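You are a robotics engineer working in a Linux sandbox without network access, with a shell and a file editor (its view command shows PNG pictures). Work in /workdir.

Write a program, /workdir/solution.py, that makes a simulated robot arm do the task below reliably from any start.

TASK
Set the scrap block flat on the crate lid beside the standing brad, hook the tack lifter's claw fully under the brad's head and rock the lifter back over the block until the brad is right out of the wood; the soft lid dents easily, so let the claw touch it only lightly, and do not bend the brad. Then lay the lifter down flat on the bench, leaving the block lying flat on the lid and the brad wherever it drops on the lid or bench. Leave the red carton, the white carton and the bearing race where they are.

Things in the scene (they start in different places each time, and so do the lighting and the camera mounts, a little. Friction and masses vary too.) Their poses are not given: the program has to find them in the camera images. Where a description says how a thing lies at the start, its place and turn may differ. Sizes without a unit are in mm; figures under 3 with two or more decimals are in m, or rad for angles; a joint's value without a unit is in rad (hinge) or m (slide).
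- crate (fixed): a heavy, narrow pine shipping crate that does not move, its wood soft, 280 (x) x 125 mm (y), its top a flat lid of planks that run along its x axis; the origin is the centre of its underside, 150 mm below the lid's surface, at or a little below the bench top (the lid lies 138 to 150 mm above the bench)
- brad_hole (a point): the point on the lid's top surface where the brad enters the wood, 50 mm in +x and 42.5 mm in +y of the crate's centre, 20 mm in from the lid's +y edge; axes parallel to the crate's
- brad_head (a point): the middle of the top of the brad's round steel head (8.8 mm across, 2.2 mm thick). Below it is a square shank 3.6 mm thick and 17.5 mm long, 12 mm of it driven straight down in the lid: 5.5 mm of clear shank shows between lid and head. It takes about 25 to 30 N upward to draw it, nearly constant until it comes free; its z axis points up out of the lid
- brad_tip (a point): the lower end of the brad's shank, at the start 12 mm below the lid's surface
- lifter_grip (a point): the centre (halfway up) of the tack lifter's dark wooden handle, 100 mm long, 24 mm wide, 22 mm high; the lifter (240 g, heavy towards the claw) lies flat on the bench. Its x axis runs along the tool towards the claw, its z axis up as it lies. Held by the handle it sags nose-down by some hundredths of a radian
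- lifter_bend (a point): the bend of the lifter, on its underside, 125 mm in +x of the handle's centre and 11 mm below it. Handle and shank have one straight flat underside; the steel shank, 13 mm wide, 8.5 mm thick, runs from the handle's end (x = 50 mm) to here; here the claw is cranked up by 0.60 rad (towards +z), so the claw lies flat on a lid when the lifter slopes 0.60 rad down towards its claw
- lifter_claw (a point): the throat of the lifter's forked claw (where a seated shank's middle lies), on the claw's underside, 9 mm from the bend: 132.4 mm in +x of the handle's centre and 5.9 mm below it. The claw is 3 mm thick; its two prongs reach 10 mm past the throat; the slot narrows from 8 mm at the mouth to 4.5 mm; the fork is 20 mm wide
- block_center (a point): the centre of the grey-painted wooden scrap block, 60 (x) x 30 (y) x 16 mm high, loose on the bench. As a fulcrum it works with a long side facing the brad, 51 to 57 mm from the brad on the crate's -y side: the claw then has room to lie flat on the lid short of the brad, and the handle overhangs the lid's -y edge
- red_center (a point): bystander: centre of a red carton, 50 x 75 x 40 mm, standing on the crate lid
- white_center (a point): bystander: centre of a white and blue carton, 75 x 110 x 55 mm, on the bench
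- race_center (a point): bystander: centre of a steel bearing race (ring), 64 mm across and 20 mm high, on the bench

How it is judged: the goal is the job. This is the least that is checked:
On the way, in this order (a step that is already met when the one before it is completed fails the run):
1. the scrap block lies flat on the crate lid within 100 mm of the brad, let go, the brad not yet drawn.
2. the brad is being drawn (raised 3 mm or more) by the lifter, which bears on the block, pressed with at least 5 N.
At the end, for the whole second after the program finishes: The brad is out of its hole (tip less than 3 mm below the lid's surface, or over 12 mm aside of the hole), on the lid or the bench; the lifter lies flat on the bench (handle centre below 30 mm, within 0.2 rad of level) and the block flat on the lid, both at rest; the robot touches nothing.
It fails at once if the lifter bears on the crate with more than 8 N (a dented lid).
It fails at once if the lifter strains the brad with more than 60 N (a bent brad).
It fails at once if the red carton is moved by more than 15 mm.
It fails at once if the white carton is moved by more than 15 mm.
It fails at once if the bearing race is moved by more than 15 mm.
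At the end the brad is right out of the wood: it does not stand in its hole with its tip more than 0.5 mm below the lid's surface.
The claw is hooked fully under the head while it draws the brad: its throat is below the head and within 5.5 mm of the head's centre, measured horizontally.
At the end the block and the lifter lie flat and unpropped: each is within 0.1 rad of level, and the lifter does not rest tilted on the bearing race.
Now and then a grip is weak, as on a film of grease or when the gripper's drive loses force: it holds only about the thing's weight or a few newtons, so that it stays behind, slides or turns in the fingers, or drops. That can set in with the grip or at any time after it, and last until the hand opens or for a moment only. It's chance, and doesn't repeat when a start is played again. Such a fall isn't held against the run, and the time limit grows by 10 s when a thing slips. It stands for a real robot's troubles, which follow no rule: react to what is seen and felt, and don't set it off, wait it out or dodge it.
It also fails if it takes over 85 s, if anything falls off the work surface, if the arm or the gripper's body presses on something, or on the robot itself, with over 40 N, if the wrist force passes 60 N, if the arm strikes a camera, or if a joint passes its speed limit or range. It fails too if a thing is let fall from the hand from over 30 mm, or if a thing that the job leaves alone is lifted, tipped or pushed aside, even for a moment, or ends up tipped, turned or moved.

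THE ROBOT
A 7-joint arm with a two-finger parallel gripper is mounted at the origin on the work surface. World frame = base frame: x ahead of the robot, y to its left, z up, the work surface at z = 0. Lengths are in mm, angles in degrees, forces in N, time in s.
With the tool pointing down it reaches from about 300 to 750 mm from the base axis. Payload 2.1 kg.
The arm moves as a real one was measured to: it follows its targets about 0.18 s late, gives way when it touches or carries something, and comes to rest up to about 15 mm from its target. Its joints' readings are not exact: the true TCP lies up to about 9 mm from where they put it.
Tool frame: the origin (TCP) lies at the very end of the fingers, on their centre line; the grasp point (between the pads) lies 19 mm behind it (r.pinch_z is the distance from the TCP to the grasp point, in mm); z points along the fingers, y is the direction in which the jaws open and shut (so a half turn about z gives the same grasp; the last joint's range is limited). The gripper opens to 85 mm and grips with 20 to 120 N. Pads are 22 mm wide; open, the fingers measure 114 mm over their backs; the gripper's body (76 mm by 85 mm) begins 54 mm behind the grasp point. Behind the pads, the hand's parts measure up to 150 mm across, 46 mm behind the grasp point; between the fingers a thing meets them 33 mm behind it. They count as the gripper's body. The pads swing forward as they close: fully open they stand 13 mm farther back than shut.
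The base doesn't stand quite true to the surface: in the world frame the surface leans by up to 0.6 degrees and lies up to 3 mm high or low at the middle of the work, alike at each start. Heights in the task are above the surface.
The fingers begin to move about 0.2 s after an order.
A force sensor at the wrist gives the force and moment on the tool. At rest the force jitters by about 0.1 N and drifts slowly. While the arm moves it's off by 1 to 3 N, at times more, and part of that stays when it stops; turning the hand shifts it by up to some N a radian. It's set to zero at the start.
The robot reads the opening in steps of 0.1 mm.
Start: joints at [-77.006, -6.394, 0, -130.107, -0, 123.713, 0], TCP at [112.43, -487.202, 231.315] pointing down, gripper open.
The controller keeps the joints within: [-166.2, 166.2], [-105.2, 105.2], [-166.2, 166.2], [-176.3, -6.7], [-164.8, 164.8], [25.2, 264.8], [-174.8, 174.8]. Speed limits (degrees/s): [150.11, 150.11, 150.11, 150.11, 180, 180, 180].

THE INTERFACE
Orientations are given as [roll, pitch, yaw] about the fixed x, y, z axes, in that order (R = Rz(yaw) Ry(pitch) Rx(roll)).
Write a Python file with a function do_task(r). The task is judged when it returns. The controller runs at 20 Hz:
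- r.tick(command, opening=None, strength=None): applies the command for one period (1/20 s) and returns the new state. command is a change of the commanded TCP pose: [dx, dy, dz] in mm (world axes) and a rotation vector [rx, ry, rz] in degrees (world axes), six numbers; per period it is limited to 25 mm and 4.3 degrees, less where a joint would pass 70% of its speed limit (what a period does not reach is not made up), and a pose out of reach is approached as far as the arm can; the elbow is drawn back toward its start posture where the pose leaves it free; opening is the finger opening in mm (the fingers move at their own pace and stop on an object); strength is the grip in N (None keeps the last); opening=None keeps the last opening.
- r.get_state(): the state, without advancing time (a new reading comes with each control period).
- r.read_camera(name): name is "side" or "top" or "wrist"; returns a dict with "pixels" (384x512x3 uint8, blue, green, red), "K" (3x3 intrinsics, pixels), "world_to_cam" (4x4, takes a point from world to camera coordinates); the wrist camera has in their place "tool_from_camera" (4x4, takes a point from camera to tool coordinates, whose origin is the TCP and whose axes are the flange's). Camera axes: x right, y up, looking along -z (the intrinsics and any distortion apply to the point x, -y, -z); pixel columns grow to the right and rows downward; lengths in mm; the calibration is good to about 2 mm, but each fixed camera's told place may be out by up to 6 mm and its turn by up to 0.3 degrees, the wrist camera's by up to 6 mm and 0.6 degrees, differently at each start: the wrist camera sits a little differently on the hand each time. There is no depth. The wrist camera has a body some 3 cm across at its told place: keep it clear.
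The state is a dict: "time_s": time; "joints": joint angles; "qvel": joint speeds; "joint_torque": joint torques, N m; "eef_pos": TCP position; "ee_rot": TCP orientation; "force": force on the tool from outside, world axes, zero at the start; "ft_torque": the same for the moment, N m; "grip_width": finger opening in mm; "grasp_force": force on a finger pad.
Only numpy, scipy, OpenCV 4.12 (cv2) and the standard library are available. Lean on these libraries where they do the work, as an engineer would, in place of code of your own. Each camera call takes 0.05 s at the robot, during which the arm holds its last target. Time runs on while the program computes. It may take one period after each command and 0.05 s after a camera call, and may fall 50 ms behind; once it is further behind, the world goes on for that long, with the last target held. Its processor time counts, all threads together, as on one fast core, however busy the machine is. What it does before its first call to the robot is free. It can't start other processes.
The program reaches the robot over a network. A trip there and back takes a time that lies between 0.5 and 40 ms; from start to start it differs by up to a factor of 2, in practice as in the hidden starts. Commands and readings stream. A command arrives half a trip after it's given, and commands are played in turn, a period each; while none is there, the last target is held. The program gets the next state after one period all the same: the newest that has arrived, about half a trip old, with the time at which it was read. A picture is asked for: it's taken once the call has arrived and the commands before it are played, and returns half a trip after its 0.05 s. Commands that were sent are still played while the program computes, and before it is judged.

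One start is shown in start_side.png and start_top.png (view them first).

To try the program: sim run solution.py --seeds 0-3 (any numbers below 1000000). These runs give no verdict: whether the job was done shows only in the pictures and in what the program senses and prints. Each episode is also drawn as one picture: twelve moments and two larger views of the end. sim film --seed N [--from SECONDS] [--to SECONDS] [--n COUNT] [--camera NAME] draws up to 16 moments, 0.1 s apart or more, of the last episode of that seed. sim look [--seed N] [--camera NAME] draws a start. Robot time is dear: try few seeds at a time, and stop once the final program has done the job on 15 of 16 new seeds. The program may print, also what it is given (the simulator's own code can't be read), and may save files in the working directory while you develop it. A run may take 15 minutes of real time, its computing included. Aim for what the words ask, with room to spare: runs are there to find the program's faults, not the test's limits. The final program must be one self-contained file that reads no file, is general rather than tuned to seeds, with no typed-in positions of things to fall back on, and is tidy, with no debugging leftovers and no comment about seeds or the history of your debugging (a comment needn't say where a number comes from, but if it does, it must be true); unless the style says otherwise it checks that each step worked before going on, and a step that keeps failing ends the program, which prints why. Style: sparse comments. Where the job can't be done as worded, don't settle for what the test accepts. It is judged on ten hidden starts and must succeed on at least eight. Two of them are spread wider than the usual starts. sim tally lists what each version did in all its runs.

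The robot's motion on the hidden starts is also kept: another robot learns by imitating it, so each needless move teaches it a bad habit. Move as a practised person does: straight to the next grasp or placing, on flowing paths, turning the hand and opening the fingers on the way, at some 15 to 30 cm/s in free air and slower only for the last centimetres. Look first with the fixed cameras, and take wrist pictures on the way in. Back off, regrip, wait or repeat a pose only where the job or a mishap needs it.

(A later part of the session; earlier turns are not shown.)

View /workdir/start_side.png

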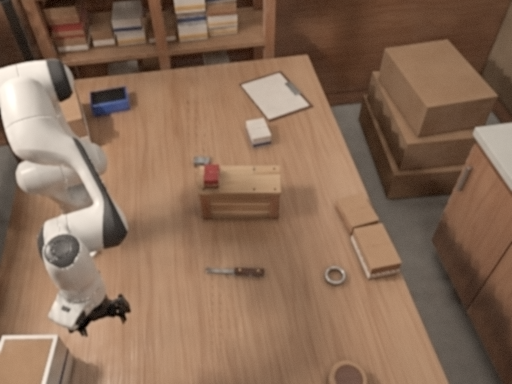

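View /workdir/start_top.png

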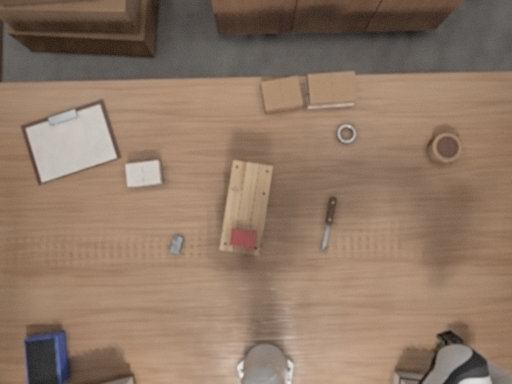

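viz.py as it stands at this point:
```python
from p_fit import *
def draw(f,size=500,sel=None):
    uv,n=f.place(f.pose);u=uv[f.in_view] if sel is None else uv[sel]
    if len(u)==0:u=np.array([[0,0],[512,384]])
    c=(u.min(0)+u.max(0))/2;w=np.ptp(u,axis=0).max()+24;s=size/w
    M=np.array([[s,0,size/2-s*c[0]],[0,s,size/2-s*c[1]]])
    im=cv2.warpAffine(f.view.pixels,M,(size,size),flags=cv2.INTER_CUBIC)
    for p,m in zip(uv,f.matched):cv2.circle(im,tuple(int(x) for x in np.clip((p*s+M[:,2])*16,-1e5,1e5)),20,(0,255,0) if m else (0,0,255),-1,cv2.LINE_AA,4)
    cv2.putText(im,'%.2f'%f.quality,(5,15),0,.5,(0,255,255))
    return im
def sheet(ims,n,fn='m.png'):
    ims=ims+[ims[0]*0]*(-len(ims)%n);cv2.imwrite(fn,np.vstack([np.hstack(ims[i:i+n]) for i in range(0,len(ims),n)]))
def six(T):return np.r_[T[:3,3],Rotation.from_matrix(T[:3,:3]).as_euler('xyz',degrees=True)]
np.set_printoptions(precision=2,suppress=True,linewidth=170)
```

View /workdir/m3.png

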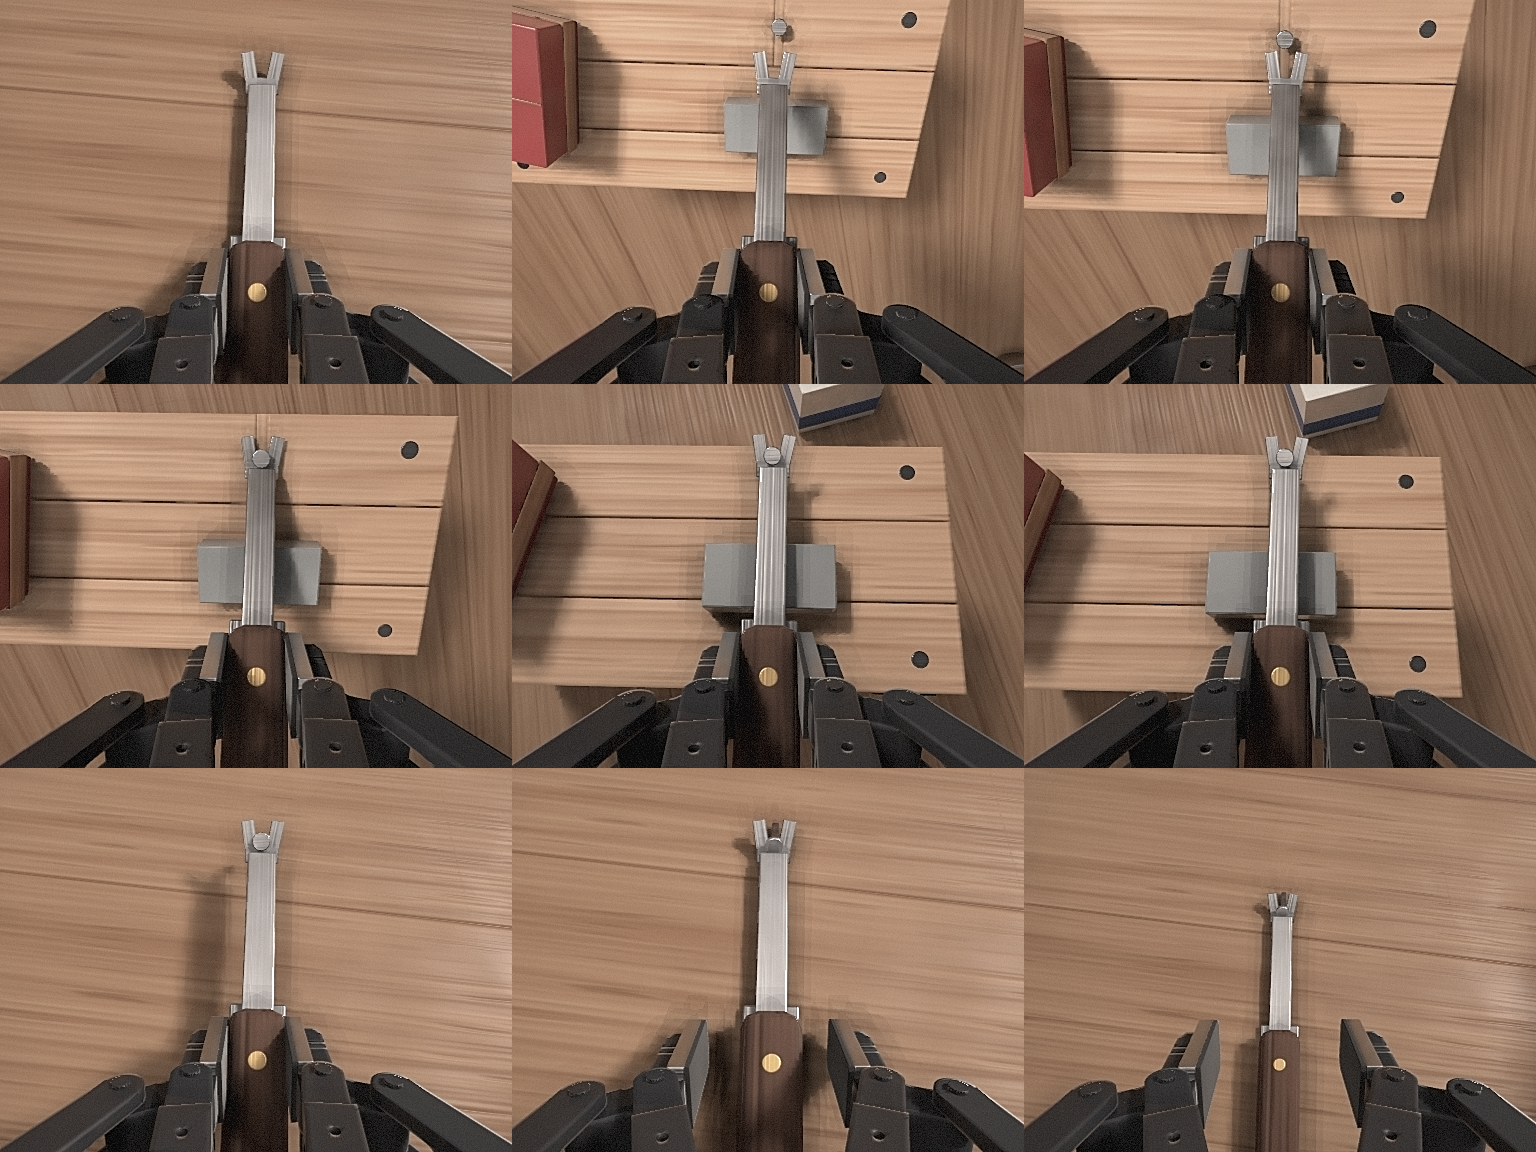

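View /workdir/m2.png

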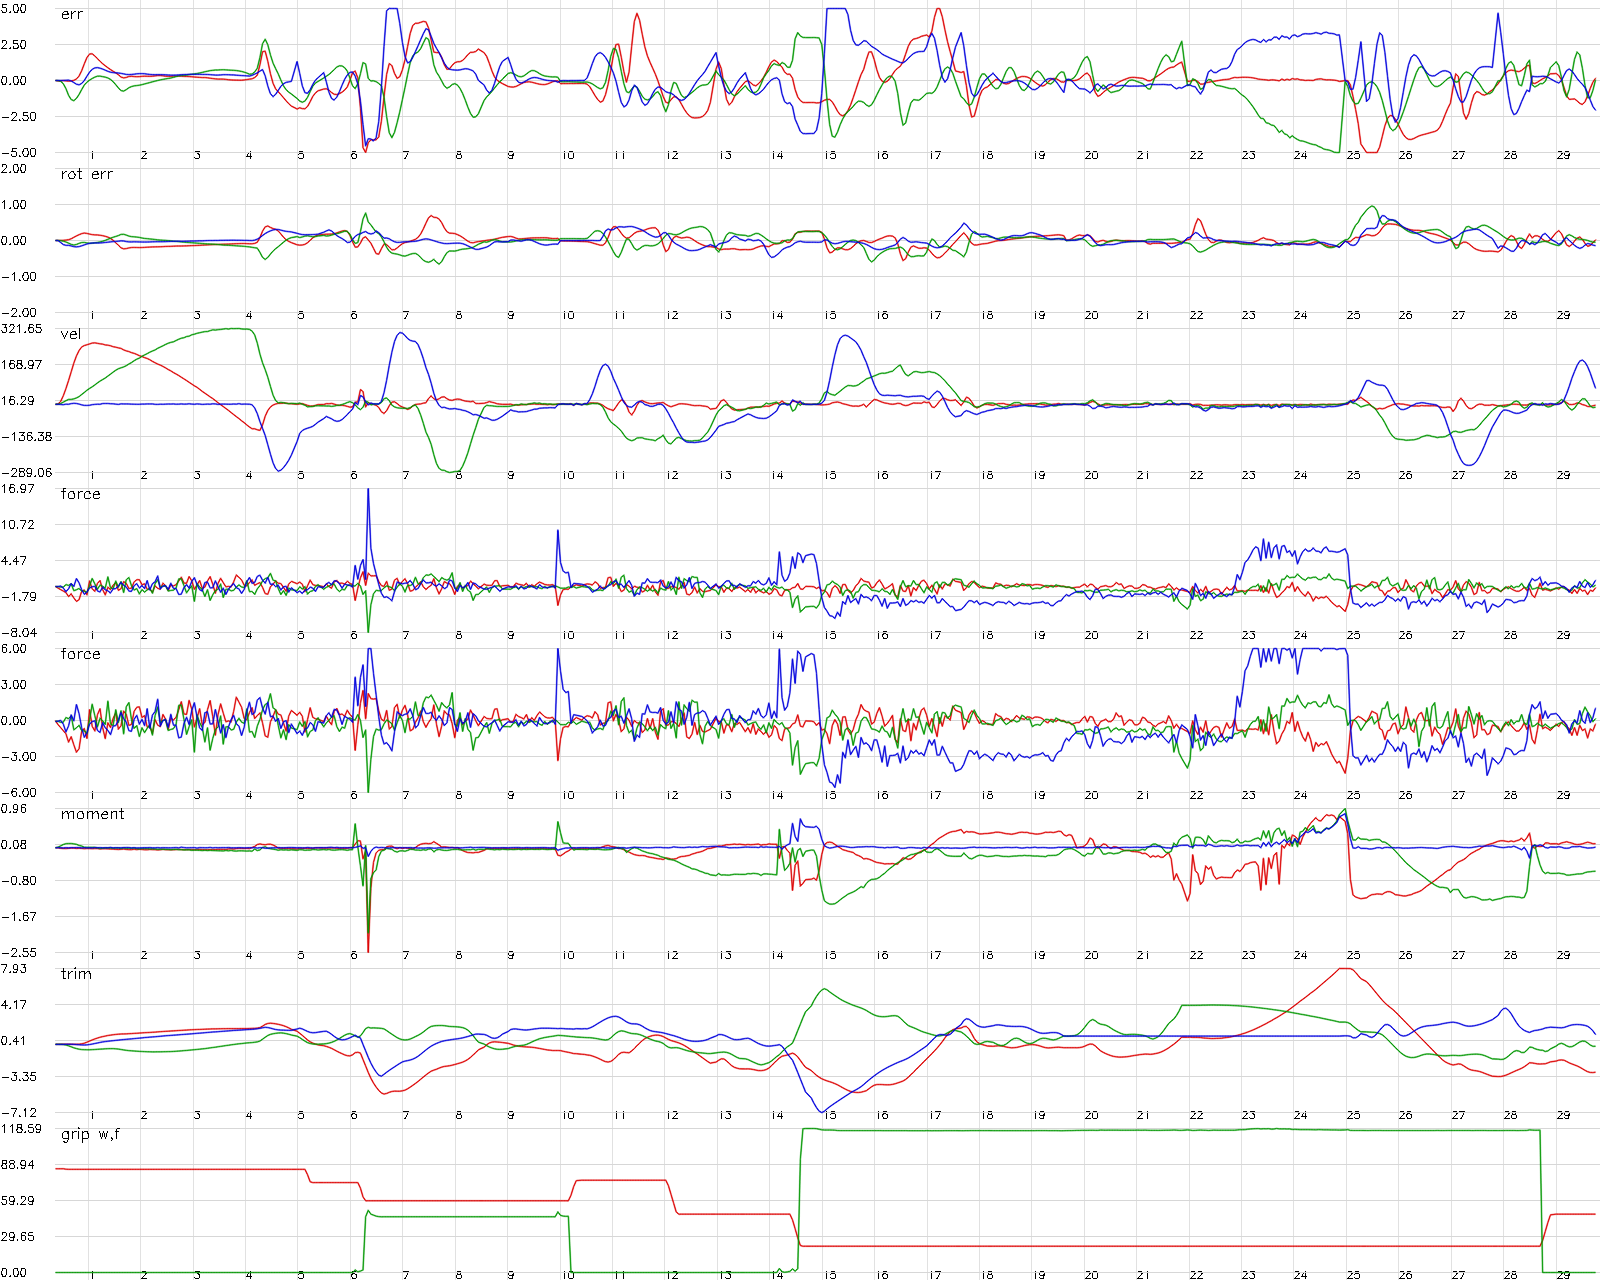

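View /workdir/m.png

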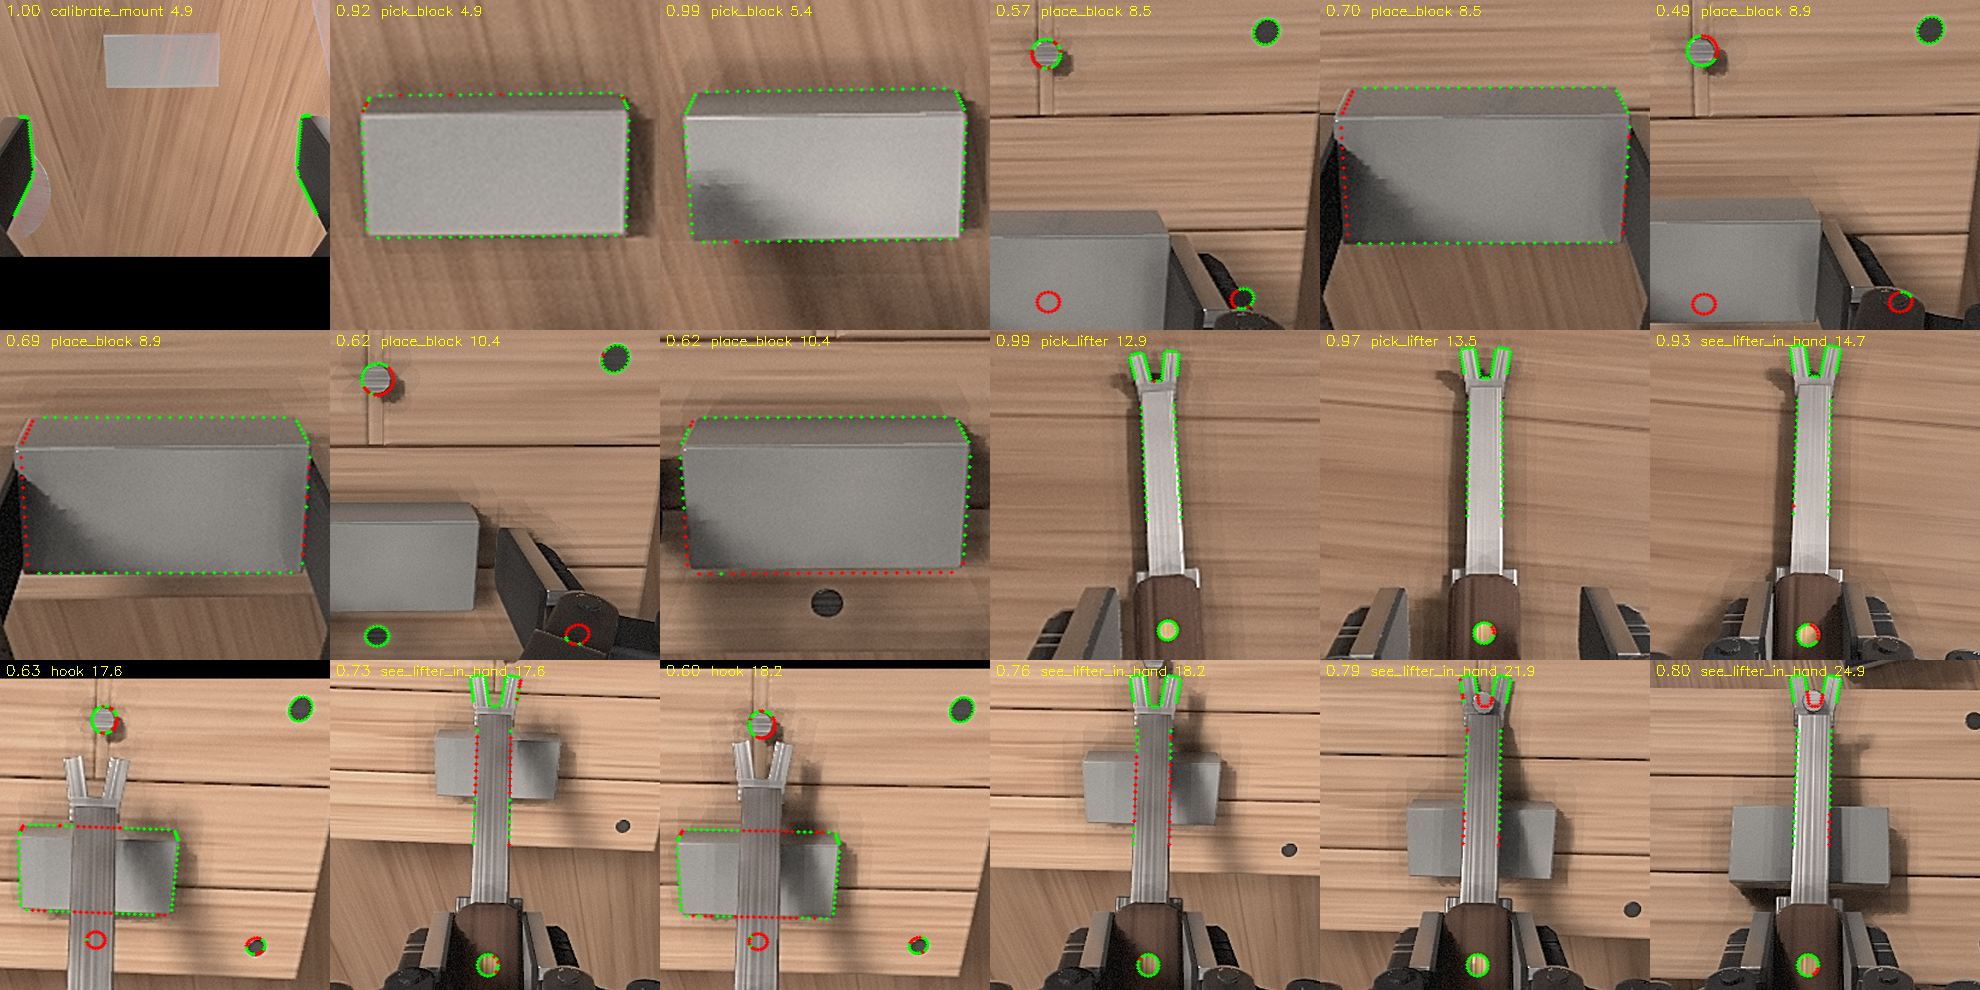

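```bash
cd /workdir; cat > tr.py <<'E'
import sys,pickle
from viz import *
L=pickle.load(open(f'data/run{sys.argv[1]}.pkl','rb'))
for a,b in zip(sys.argv[2::2],sys.argv[3::2]):
  for s,c,p,*_ in L['t']:
    if float(a)<s['time_s']<float(b):print('%.2f'%s['time_s'],s['eef_pos'],p[:3,3]-s['eef_pos'],c[:3,3]-s['eef_pos'],s['force'],s['ft_torque'],round(s['grip_width'],1),round(s['grasp_force']))
  print()
E
python3 tr.py 0 5.8 6.7 9.7 10.3 13.9 14.8 22.6 24; sim film --seed 0 --from 21 --to 25.5 --n 6
```

View /workdir/pics/film_20_0.png

```text
5.83 [548.99 341.88   7.61] [-0.84  0.98 -1.18] [ 4.27  5.1  -9.41] [ 0.53 -0.56 -0.33] [-0.01 -0.05 -0.  ] 74.1 0
5.88 [548.74 341.92   4.6 ] [-0.7   0.87 -0.66] [ 3.69  6.34 -7.04] [ 0.35 -0.64  0.35] [-0.02 -0.05  0.  ] 74.1 0
5.93 [548.42 342.12   2.13] [-0.48  0.63 -0.23] [ 3.49  6.82 -4.99] [0.86 0.14 0.21] [-0.01 -0.06 -0.  ] 74.1 0
5.98 [547.88 342.58   0.25] [-0.01  0.15  0.08] [ 3.88  6.35 -3.34] [0.49 0.21 0.11] [-0.   -0.05  0.  ] 74.1 0
6.03 [547.27 343.09  -1.04] [ 0.53 -0.38  0.25] [ 5.34  4.03 -2.22] [ 0.28  0.07 -0.14] [ 0.   -0.05  0.  ] 74.1 0
6.08 [547.13 343.26  -1.6 ] [ 0.64 -0.56  0.09] [ 5.72  2.02 -1.31] [-2.49  0.04  3.61] [0.09 0.58 0.01] 74.1 2
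6.13 [547.57 342.91  -1.53] [ 0.18 -0.22 -0.35] [ 3.75  1.56 -2.7 ] [-0.37  0.5   1.23] [0.17 0.02 0.03] 74.1 1
6.18 [549.66 342.22  -0.55] [-1.92  0.47 -1.46] [ 0.18  3.01 -3.16] [1.45 0.01 3.59] [ 0.16 -0.44  0.05] 69.5 1
6.23 [552.4  341.45   1.05] [-4.66  1.24 -3.06] [-10.79   4.38  -7.67] [ 2.51 -1.42  4.63] [-0.27 -0.93 -0.01] 62.3 2
6.28 [553.71 341.53   2.53] [-5.97  1.15 -4.54] [-15.24   4.16 -10.  ] [ 0.14 -0.79  1.17] [-0.09  0.05  0.  ] 59.0 46
6.33 [552.07 342.56   2.03] [-4.33  0.13 -4.04] [-11.81   2.23  -9.88] [ 2.25 -8.04 16.97] [-2.55 -2.07 -0.21] 59.0 51
6.38 [551.86 342.72   2.06] [-4.12 -0.03 -4.07] [-13.17   1.44  -5.07] [ 1.81 -3.23  6.6 ] [-0.98 -0.75 -0.09] 59.0 48
6.43 [551.86 342.71   2.18] [-4.12 -0.02 -4.19] [-13.74   0.62   1.23] [ 1.78 -1.34  3.93] [-0.36 -0.61 -0.01] 59.0 47
6.48 [551.86 342.77   2.36] [-4.12 -0.09 -3.81] [-14.17  -0.3    8.56] [ 1.82 -0.72  2.13] [-0.12 -0.54  0.01] 59.0 46
6.53 [551.66 342.89   2.53] [-3.92 -0.2  -2.35] [-14.81  -0.33  17.7 ] [ 0.81 -0.8   0.3 ] [-0.06 -0.22  0.  ] 59.0 46
6.58 [550.56 343.07   2.88] [-2.82 -0.39  0.44] [-14.21  -0.95  29.11] [ 0.09 -0.77 -1.21] [-0.05 -0.08  0.01] 59.0 46
6.63 [548.89 343.84   4.41] [-1.15 -1.15  3.84] [-12.15  -2.67  41.05] [-0.04 -0.29 -1.95] [-0.05 -0.06  0.  ] 59.0 46
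6.68 [547.32 345.2    8.24] [ 0.42 -2.51  6.92] [-10.62  -5.86  50.85] [ 0.84  0.03 -1.85] [ 0.02 -0.02 -0.  ] 59.0 46

9.75 [565.79  96.84 143.06] [-0.24  0.29 -0.23] [-0.81  3.09 -5.15] [ 0.21 -0.34 -0.24] [-0.03 -0.05 -0.  ] 59.0 46
9.80 [565.72  96.87 142.31] [-0.17  0.26 -0.24] [-0.61  3.03 -5.12] [ 0.2  -0.06 -0.18] [-0.02 -0.04 -0.  ] 59.0 46
9.85 [565.63  96.89 141.56] [-0.09  0.24 -0.25] [-0.55  2.88 -5.18] [ 0.26 -0.12  0.02] [-0.02 -0.03 -0.  ] 59.0 46
9.90 [565.58  96.88 140.82] [-0.03  0.25 -0.28] [-0.28  2.86 -5.16] [-0.05  0.07 -0.32] [-0.03 -0.04 -0.  ] 59.0 46
9.95 [565.58  96.91 140.12] [-0.03  0.22 -0.34] [-0.24  2.9  -5.23] [-3.35 -0.13  9.75] [-0.18  0.64 -0.06] 59.0 50
10.00 [565.8   96.98 140.15] [-0.22 -0.08 -0.02] [-1.11  1.52  0.08] [-1.53 -0.34  4.13] [-0.2   0.36 -0.04] 59.0 47
10.05 [565.79  97.   140.13] [-0.21 -0.09 -0.  ] [-1.3   1.07  0.96] [-0.58 -0.35  2.61] [-0.16  0.12 -0.02] 59.0 46
10.10 [565.79  96.99 140.13] [-0.22 -0.08 -0.01] [-1.52  0.76  1.31] [-0.51 -0.34  2.33] [-0.11  0.11 -0.01] 59.0 46
10.15 [565.79  96.99 140.13] [-0.22 -0.08 -0.01] [-1.57  0.53  1.63] [-0.52 -0.16  2.42] [-0.08  0.11 -0.01] 59.0 46
10.20 [565.79  96.99 140.12] [-0.21 -0.09 -0.  ] [-1.73  0.42  1.8 ] [-0.11 -0.22 -0.22] [-0.03  0.01 -0.  ] 63.6 0
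10.25 [565.79  97.   140.12] [-0.21 -0.1  -0.  ] [-1.96  0.36  1.81] [ 0.05 -0.09  0.48] [-0.01 -0.06 -0.  ] 70.7 0

13.93 [ 545.62 -199.08   18.15] [ 0.56  0.55 -1.17] [  6.07   1.29 -11.88] [-0.91 -1.02  0.47] [ 0.08 -0.64  0.02] 48.0 0
13.97 [ 545.24 -198.94   15.36] [ 0.97  0.83 -0.87] [  6.83   1.3  -10.16] [-1.4  -0.19  1.45] [ 0.09 -0.64  0.01] 48.0 0
14.03 [ 544.95 -198.84   12.9 ] [ 1.3   1.14 -0.61] [ 7.59  2.07 -8.49] [-1.21 -0.66  0.16] [ 0.09 -0.65  0.01] 48.0 0
14.07 [ 544.88 -198.61   10.88] [ 1.42  1.27 -0.41] [ 7.61  2.38 -6.88] [-0.43  0.09  0.78] [ 0.08 -0.65  0.01] 48.0 0
14.12 [ 545.   -198.24    9.3 ] [ 1.33  1.17 -0.24] [ 6.98  2.34 -5.27] [-0.64 -0.18  0.23] [ 0.09 -0.66  0.01] 48.0 0
14.18 [ 545.25 -197.98    8.32] [ 1.11  1.11 -0.28] [ 6.14  2.11 -4.04] [-1.51 -0.33  5.95] [-0.25  0.45  0.03] 48.0 3
14.22 [ 545.44 -198.02    8.52] [ 0.94  1.27 -1.12] [ 5.65  3.12 -5.3 ] [-1.68 -0.18  1.92] [ 0.02 -0.17 -0.03] 48.0 1
14.28 [ 545.8  -197.87    8.64] [ 0.58  1.18 -1.58] [ 4.21  3.02 -5.87] [-0.71 -0.6   0.86] [ 0.03 -0.55  0.02] 48.0 0
14.32 [ 545.95 -197.59    8.58] [ 0.44  0.93 -1.64] [ 4.09  2.49 -6.48] [-0.65 -0.66  1.18] [-0.07 -0.49  0.07] 48.0 0
14.38 [ 545.95 -197.57    8.49] [ 0.44  0.91 -1.55] [ 4.29  2.05 -6.2 ] [-0.61 -1.05  2.3 ] [-0.13 -0.38  0.1 ] 48.0 1
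14.43 [ 546.23 -198.06    8.76] [ 0.16  1.4  -1.82] [ 3.99  2.82 -6.77] [-0.29 -3.71  5.12] [-1.04 -0.    0.59] 43.3 3
14.47 [ 547.01 -199.55    9.63] [-0.63  2.89 -2.68] [ 0.85  7.75 -9.55] [-0.2  -2.27  3.09] [-0.43 -0.35  0.28] 36.1 1
14.53 [ 547.53 -199.99   10.05] [-1.14  3.33 -3.1 ] [ -2.19  10.2  -10.73] [ 0.47 -1.68  5.79] [-0.32 -0.06  0.15] 28.6 3
14.57 [ 547.79 -199.75   10.49] [-1.4   3.09 -3.55] [ -3.96   9.7  -11.75] [-0.48 -4.49  5.51] [-0.93 -0.02  0.7 ] 22.1 93
14.62 [ 547.91 -199.66   10.63] [-1.52  2.99 -3.68] [ -4.46  10.74 -13.5 ] [-0.53 -4.03  4.09] [-0.87 -0.21  0.56] 21.7 118
14.68 [ 547.92 -199.64   10.64] [-1.54  2.98 -3.69] [ -4.7   10.7  -13.73] [-0.04 -3.6   5.3 ] [-0.78 -0.09  0.51] 21.7 119
14.78 [ 547.92 -199.64   10.63] [-1.53  2.98 -3.68] [-5.19 11.23 -6.93] [-0.05 -3.51  5.57] [-0.77 -0.06  0.5 ] 21.7 119

22.61 [559.6   72.91 191.46] [-0.   -0.55  0.57] [-3.37  2.36  5.21] [-1.38 -1.77 -1.13] [-0.71  0.18  0.05] 21.7 117
22.66 [559.45  72.46 190.71] [ 0.02 -0.6   0.6 ] [-3.07  2.21  5.68] [-0.78 -1.54 -1.59] [-0.72  0.17  0.04] 21.7 117
22.71 [559.32  72.02 189.98] [ 0.03 -0.65  0.62] [-3.58  2.08  4.26] [-0.2  -1.38 -1.78] [-0.72  0.17  0.05] 21.7 117
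22.76 [559.17  71.58 189.2 ] [ 0.06 -0.7   0.78] [-4.1   1.92  2.89] [-0.65 -1.47 -1.39] [-0.73  0.17  0.04] 21.7 117
22.81 [558.99  71.13 188.3 ] [ 0.13 -0.72  1.16] [-4.6   1.73  1.57] [-0.51 -1.46 -1.49] [-0.73  0.13  0.03] 21.7 117
22.86 [558.83  70.65 187.34] [ 0.18 -0.7   1.7 ] [-5.15  1.64  0.38] [ 0.11 -1.08 -0.13] [-0.61  0.14  0.04] 21.7 117
22.91 [558.73  70.31 186.63] [ 0.16 -0.83  2.04] [-5.77  1.31 -1.01] [-0.83 -1.09  2.02] [-0.54  0.21  0.07] 21.7 117
22.96 [558.61  70.06 186.15] [ 0.18 -1.03  2.15] [-6.3   0.82 -3.02] [-0.82 -0.96  1.13] [-0.57  0.12  0.05] 21.7 118
23.01 [558.49  69.74 185.59] [ 0.19 -1.16  2.32] [-6.76  0.47 -4.73] [-0.8  -0.86  2.43] [-0.51  0.12  0.05] 21.7 118
23.06 [558.38  69.43 185.01] [ 0.19 -1.28  2.52] [-7.32  0.23 -6.29] [-0.9  -1.39  4.14] [-0.4   0.16  0.06] 21.7 118
23.11 [558.28  69.2  184.51] [ 0.19 -1.48  2.62] [-7.77 -0.19 -8.01] [-0.69 -0.74  4.56] [-0.39  0.15  0.06] 21.7 118
23.16 [558.19  69.01 184.03] [ 0.18 -1.7   2.69] [-8.04 -0.66 -9.08] [-0.71 -0.34  5.35] [-0.36  0.16  0.05] 21.7 118
23.21 [558.12  68.84 183.58] [ 0.15 -1.94  2.72] [-7.91 -0.98 -9.08] [-0.73 -0.08  6.27] [-0.35  0.19  0.05] 21.7 118
23.26 [558.05  68.7  183.19] [ 0.11 -2.21  2.69] [-7.75 -1.4  -9.18] [-0.7  -0.06  6.84] [-0.35  0.22  0.05] 21.7 118
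23.31 [558.    68.6  182.87] [ 0.07 -2.51  2.59] [-7.65 -1.98 -9.48] [-0.79  0.34  6.6 ] [-0.44  0.24  0.05] 21.7 118
23.36 [557.93  68.46 182.51] [ 0.05 -2.75  2.51] [-7.43 -2.29 -9.73] [ 0.07 -0.88  4.44] [-1.03  0.19  0.  ] 21.7 118
23.41 [557.86  68.1  181.86] [ 0.03 -2.76  2.71] [-7.05 -2.08 -9.43] [-1.1   0.05  8.21] [-0.26  0.41  0.13] 21.7 118
23.46 [557.78  68.01 181.57] [ 0.02 -3.05  2.56] [-6.91 -2.7  -9.91] [-0.26 -0.89  4.89] [-0.9   0.24  0.04] 21.7 118
23.51 [557.72  67.7  180.99] [-0.01 -3.09  2.68] [ -6.39  -2.71 -10.03] [-1.19  1.12  7.64] [-0.24  0.42  0.14] 21.7 118
23.56 [557.61  67.45 180.53] [ 0.01 -3.2   2.68] [ -6.14  -3.03 -10.29] [0.48 0.12 4.96] [-0.51  0.12  0.03] 21.7 118
23.61 [557.53  67.14 179.87] [ 0.01 -3.23  2.87] [ -5.48  -2.6  -10.07] [-0.89  0.23  6.65] [-0.19  0.36  0.1 ] 21.7 118
23.66 [557.47  67.02 179.41] [-0.01 -3.44  2.86] [ -4.98  -3.19 -10.9 ] [-1.94  0.5   7.17] [-0.12  0.45  0.13] 21.7 119
23.71 [557.42  66.96 179.07] [-0.04 -3.7   2.72] [ -4.43  -3.78 -11.88] [-1.71 -0.68  4.74] [-0.88  0.47  0.09] 21.7 118
23.76 [557.24  66.5  178.35] [ 0.07 -3.56  2.96] [ -3.57  -3.15 -11.89] [-1.13  1.21  6.92] [0.06 0.3  0.14] 21.7 118
23.81 [557.23  66.43 177.95] [-0.   -3.8   2.87] [ -2.97  -3.99 -12.94] [-0.75  1.2   7.06] [-0.01  0.41  0.2 ] 21.7 118
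23.86 [557.1   66.19 177.46] [ 0.06 -3.85  2.87] [ -2.28  -4.17 -13.71] [-0.08  1.84  5.87] [0.11 0.17 0.13] 21.7 118
23.91 [557.07  66.11 177.09] [ 0.02 -4.06  2.74] [ -1.72  -4.48 -14.22] [-0.25  1.48  6.15] [0.05 0.25 0.17] 21.7 118
23.96 [556.91  65.7  176.35] [ 0.11 -3.93  2.98] [ -1.16  -4.49 -14.35] [0.67 1.54 5.21] [0.31 0.04 0.11] 21.7 118

picture: /workdir/pics/part_0_0.png
```

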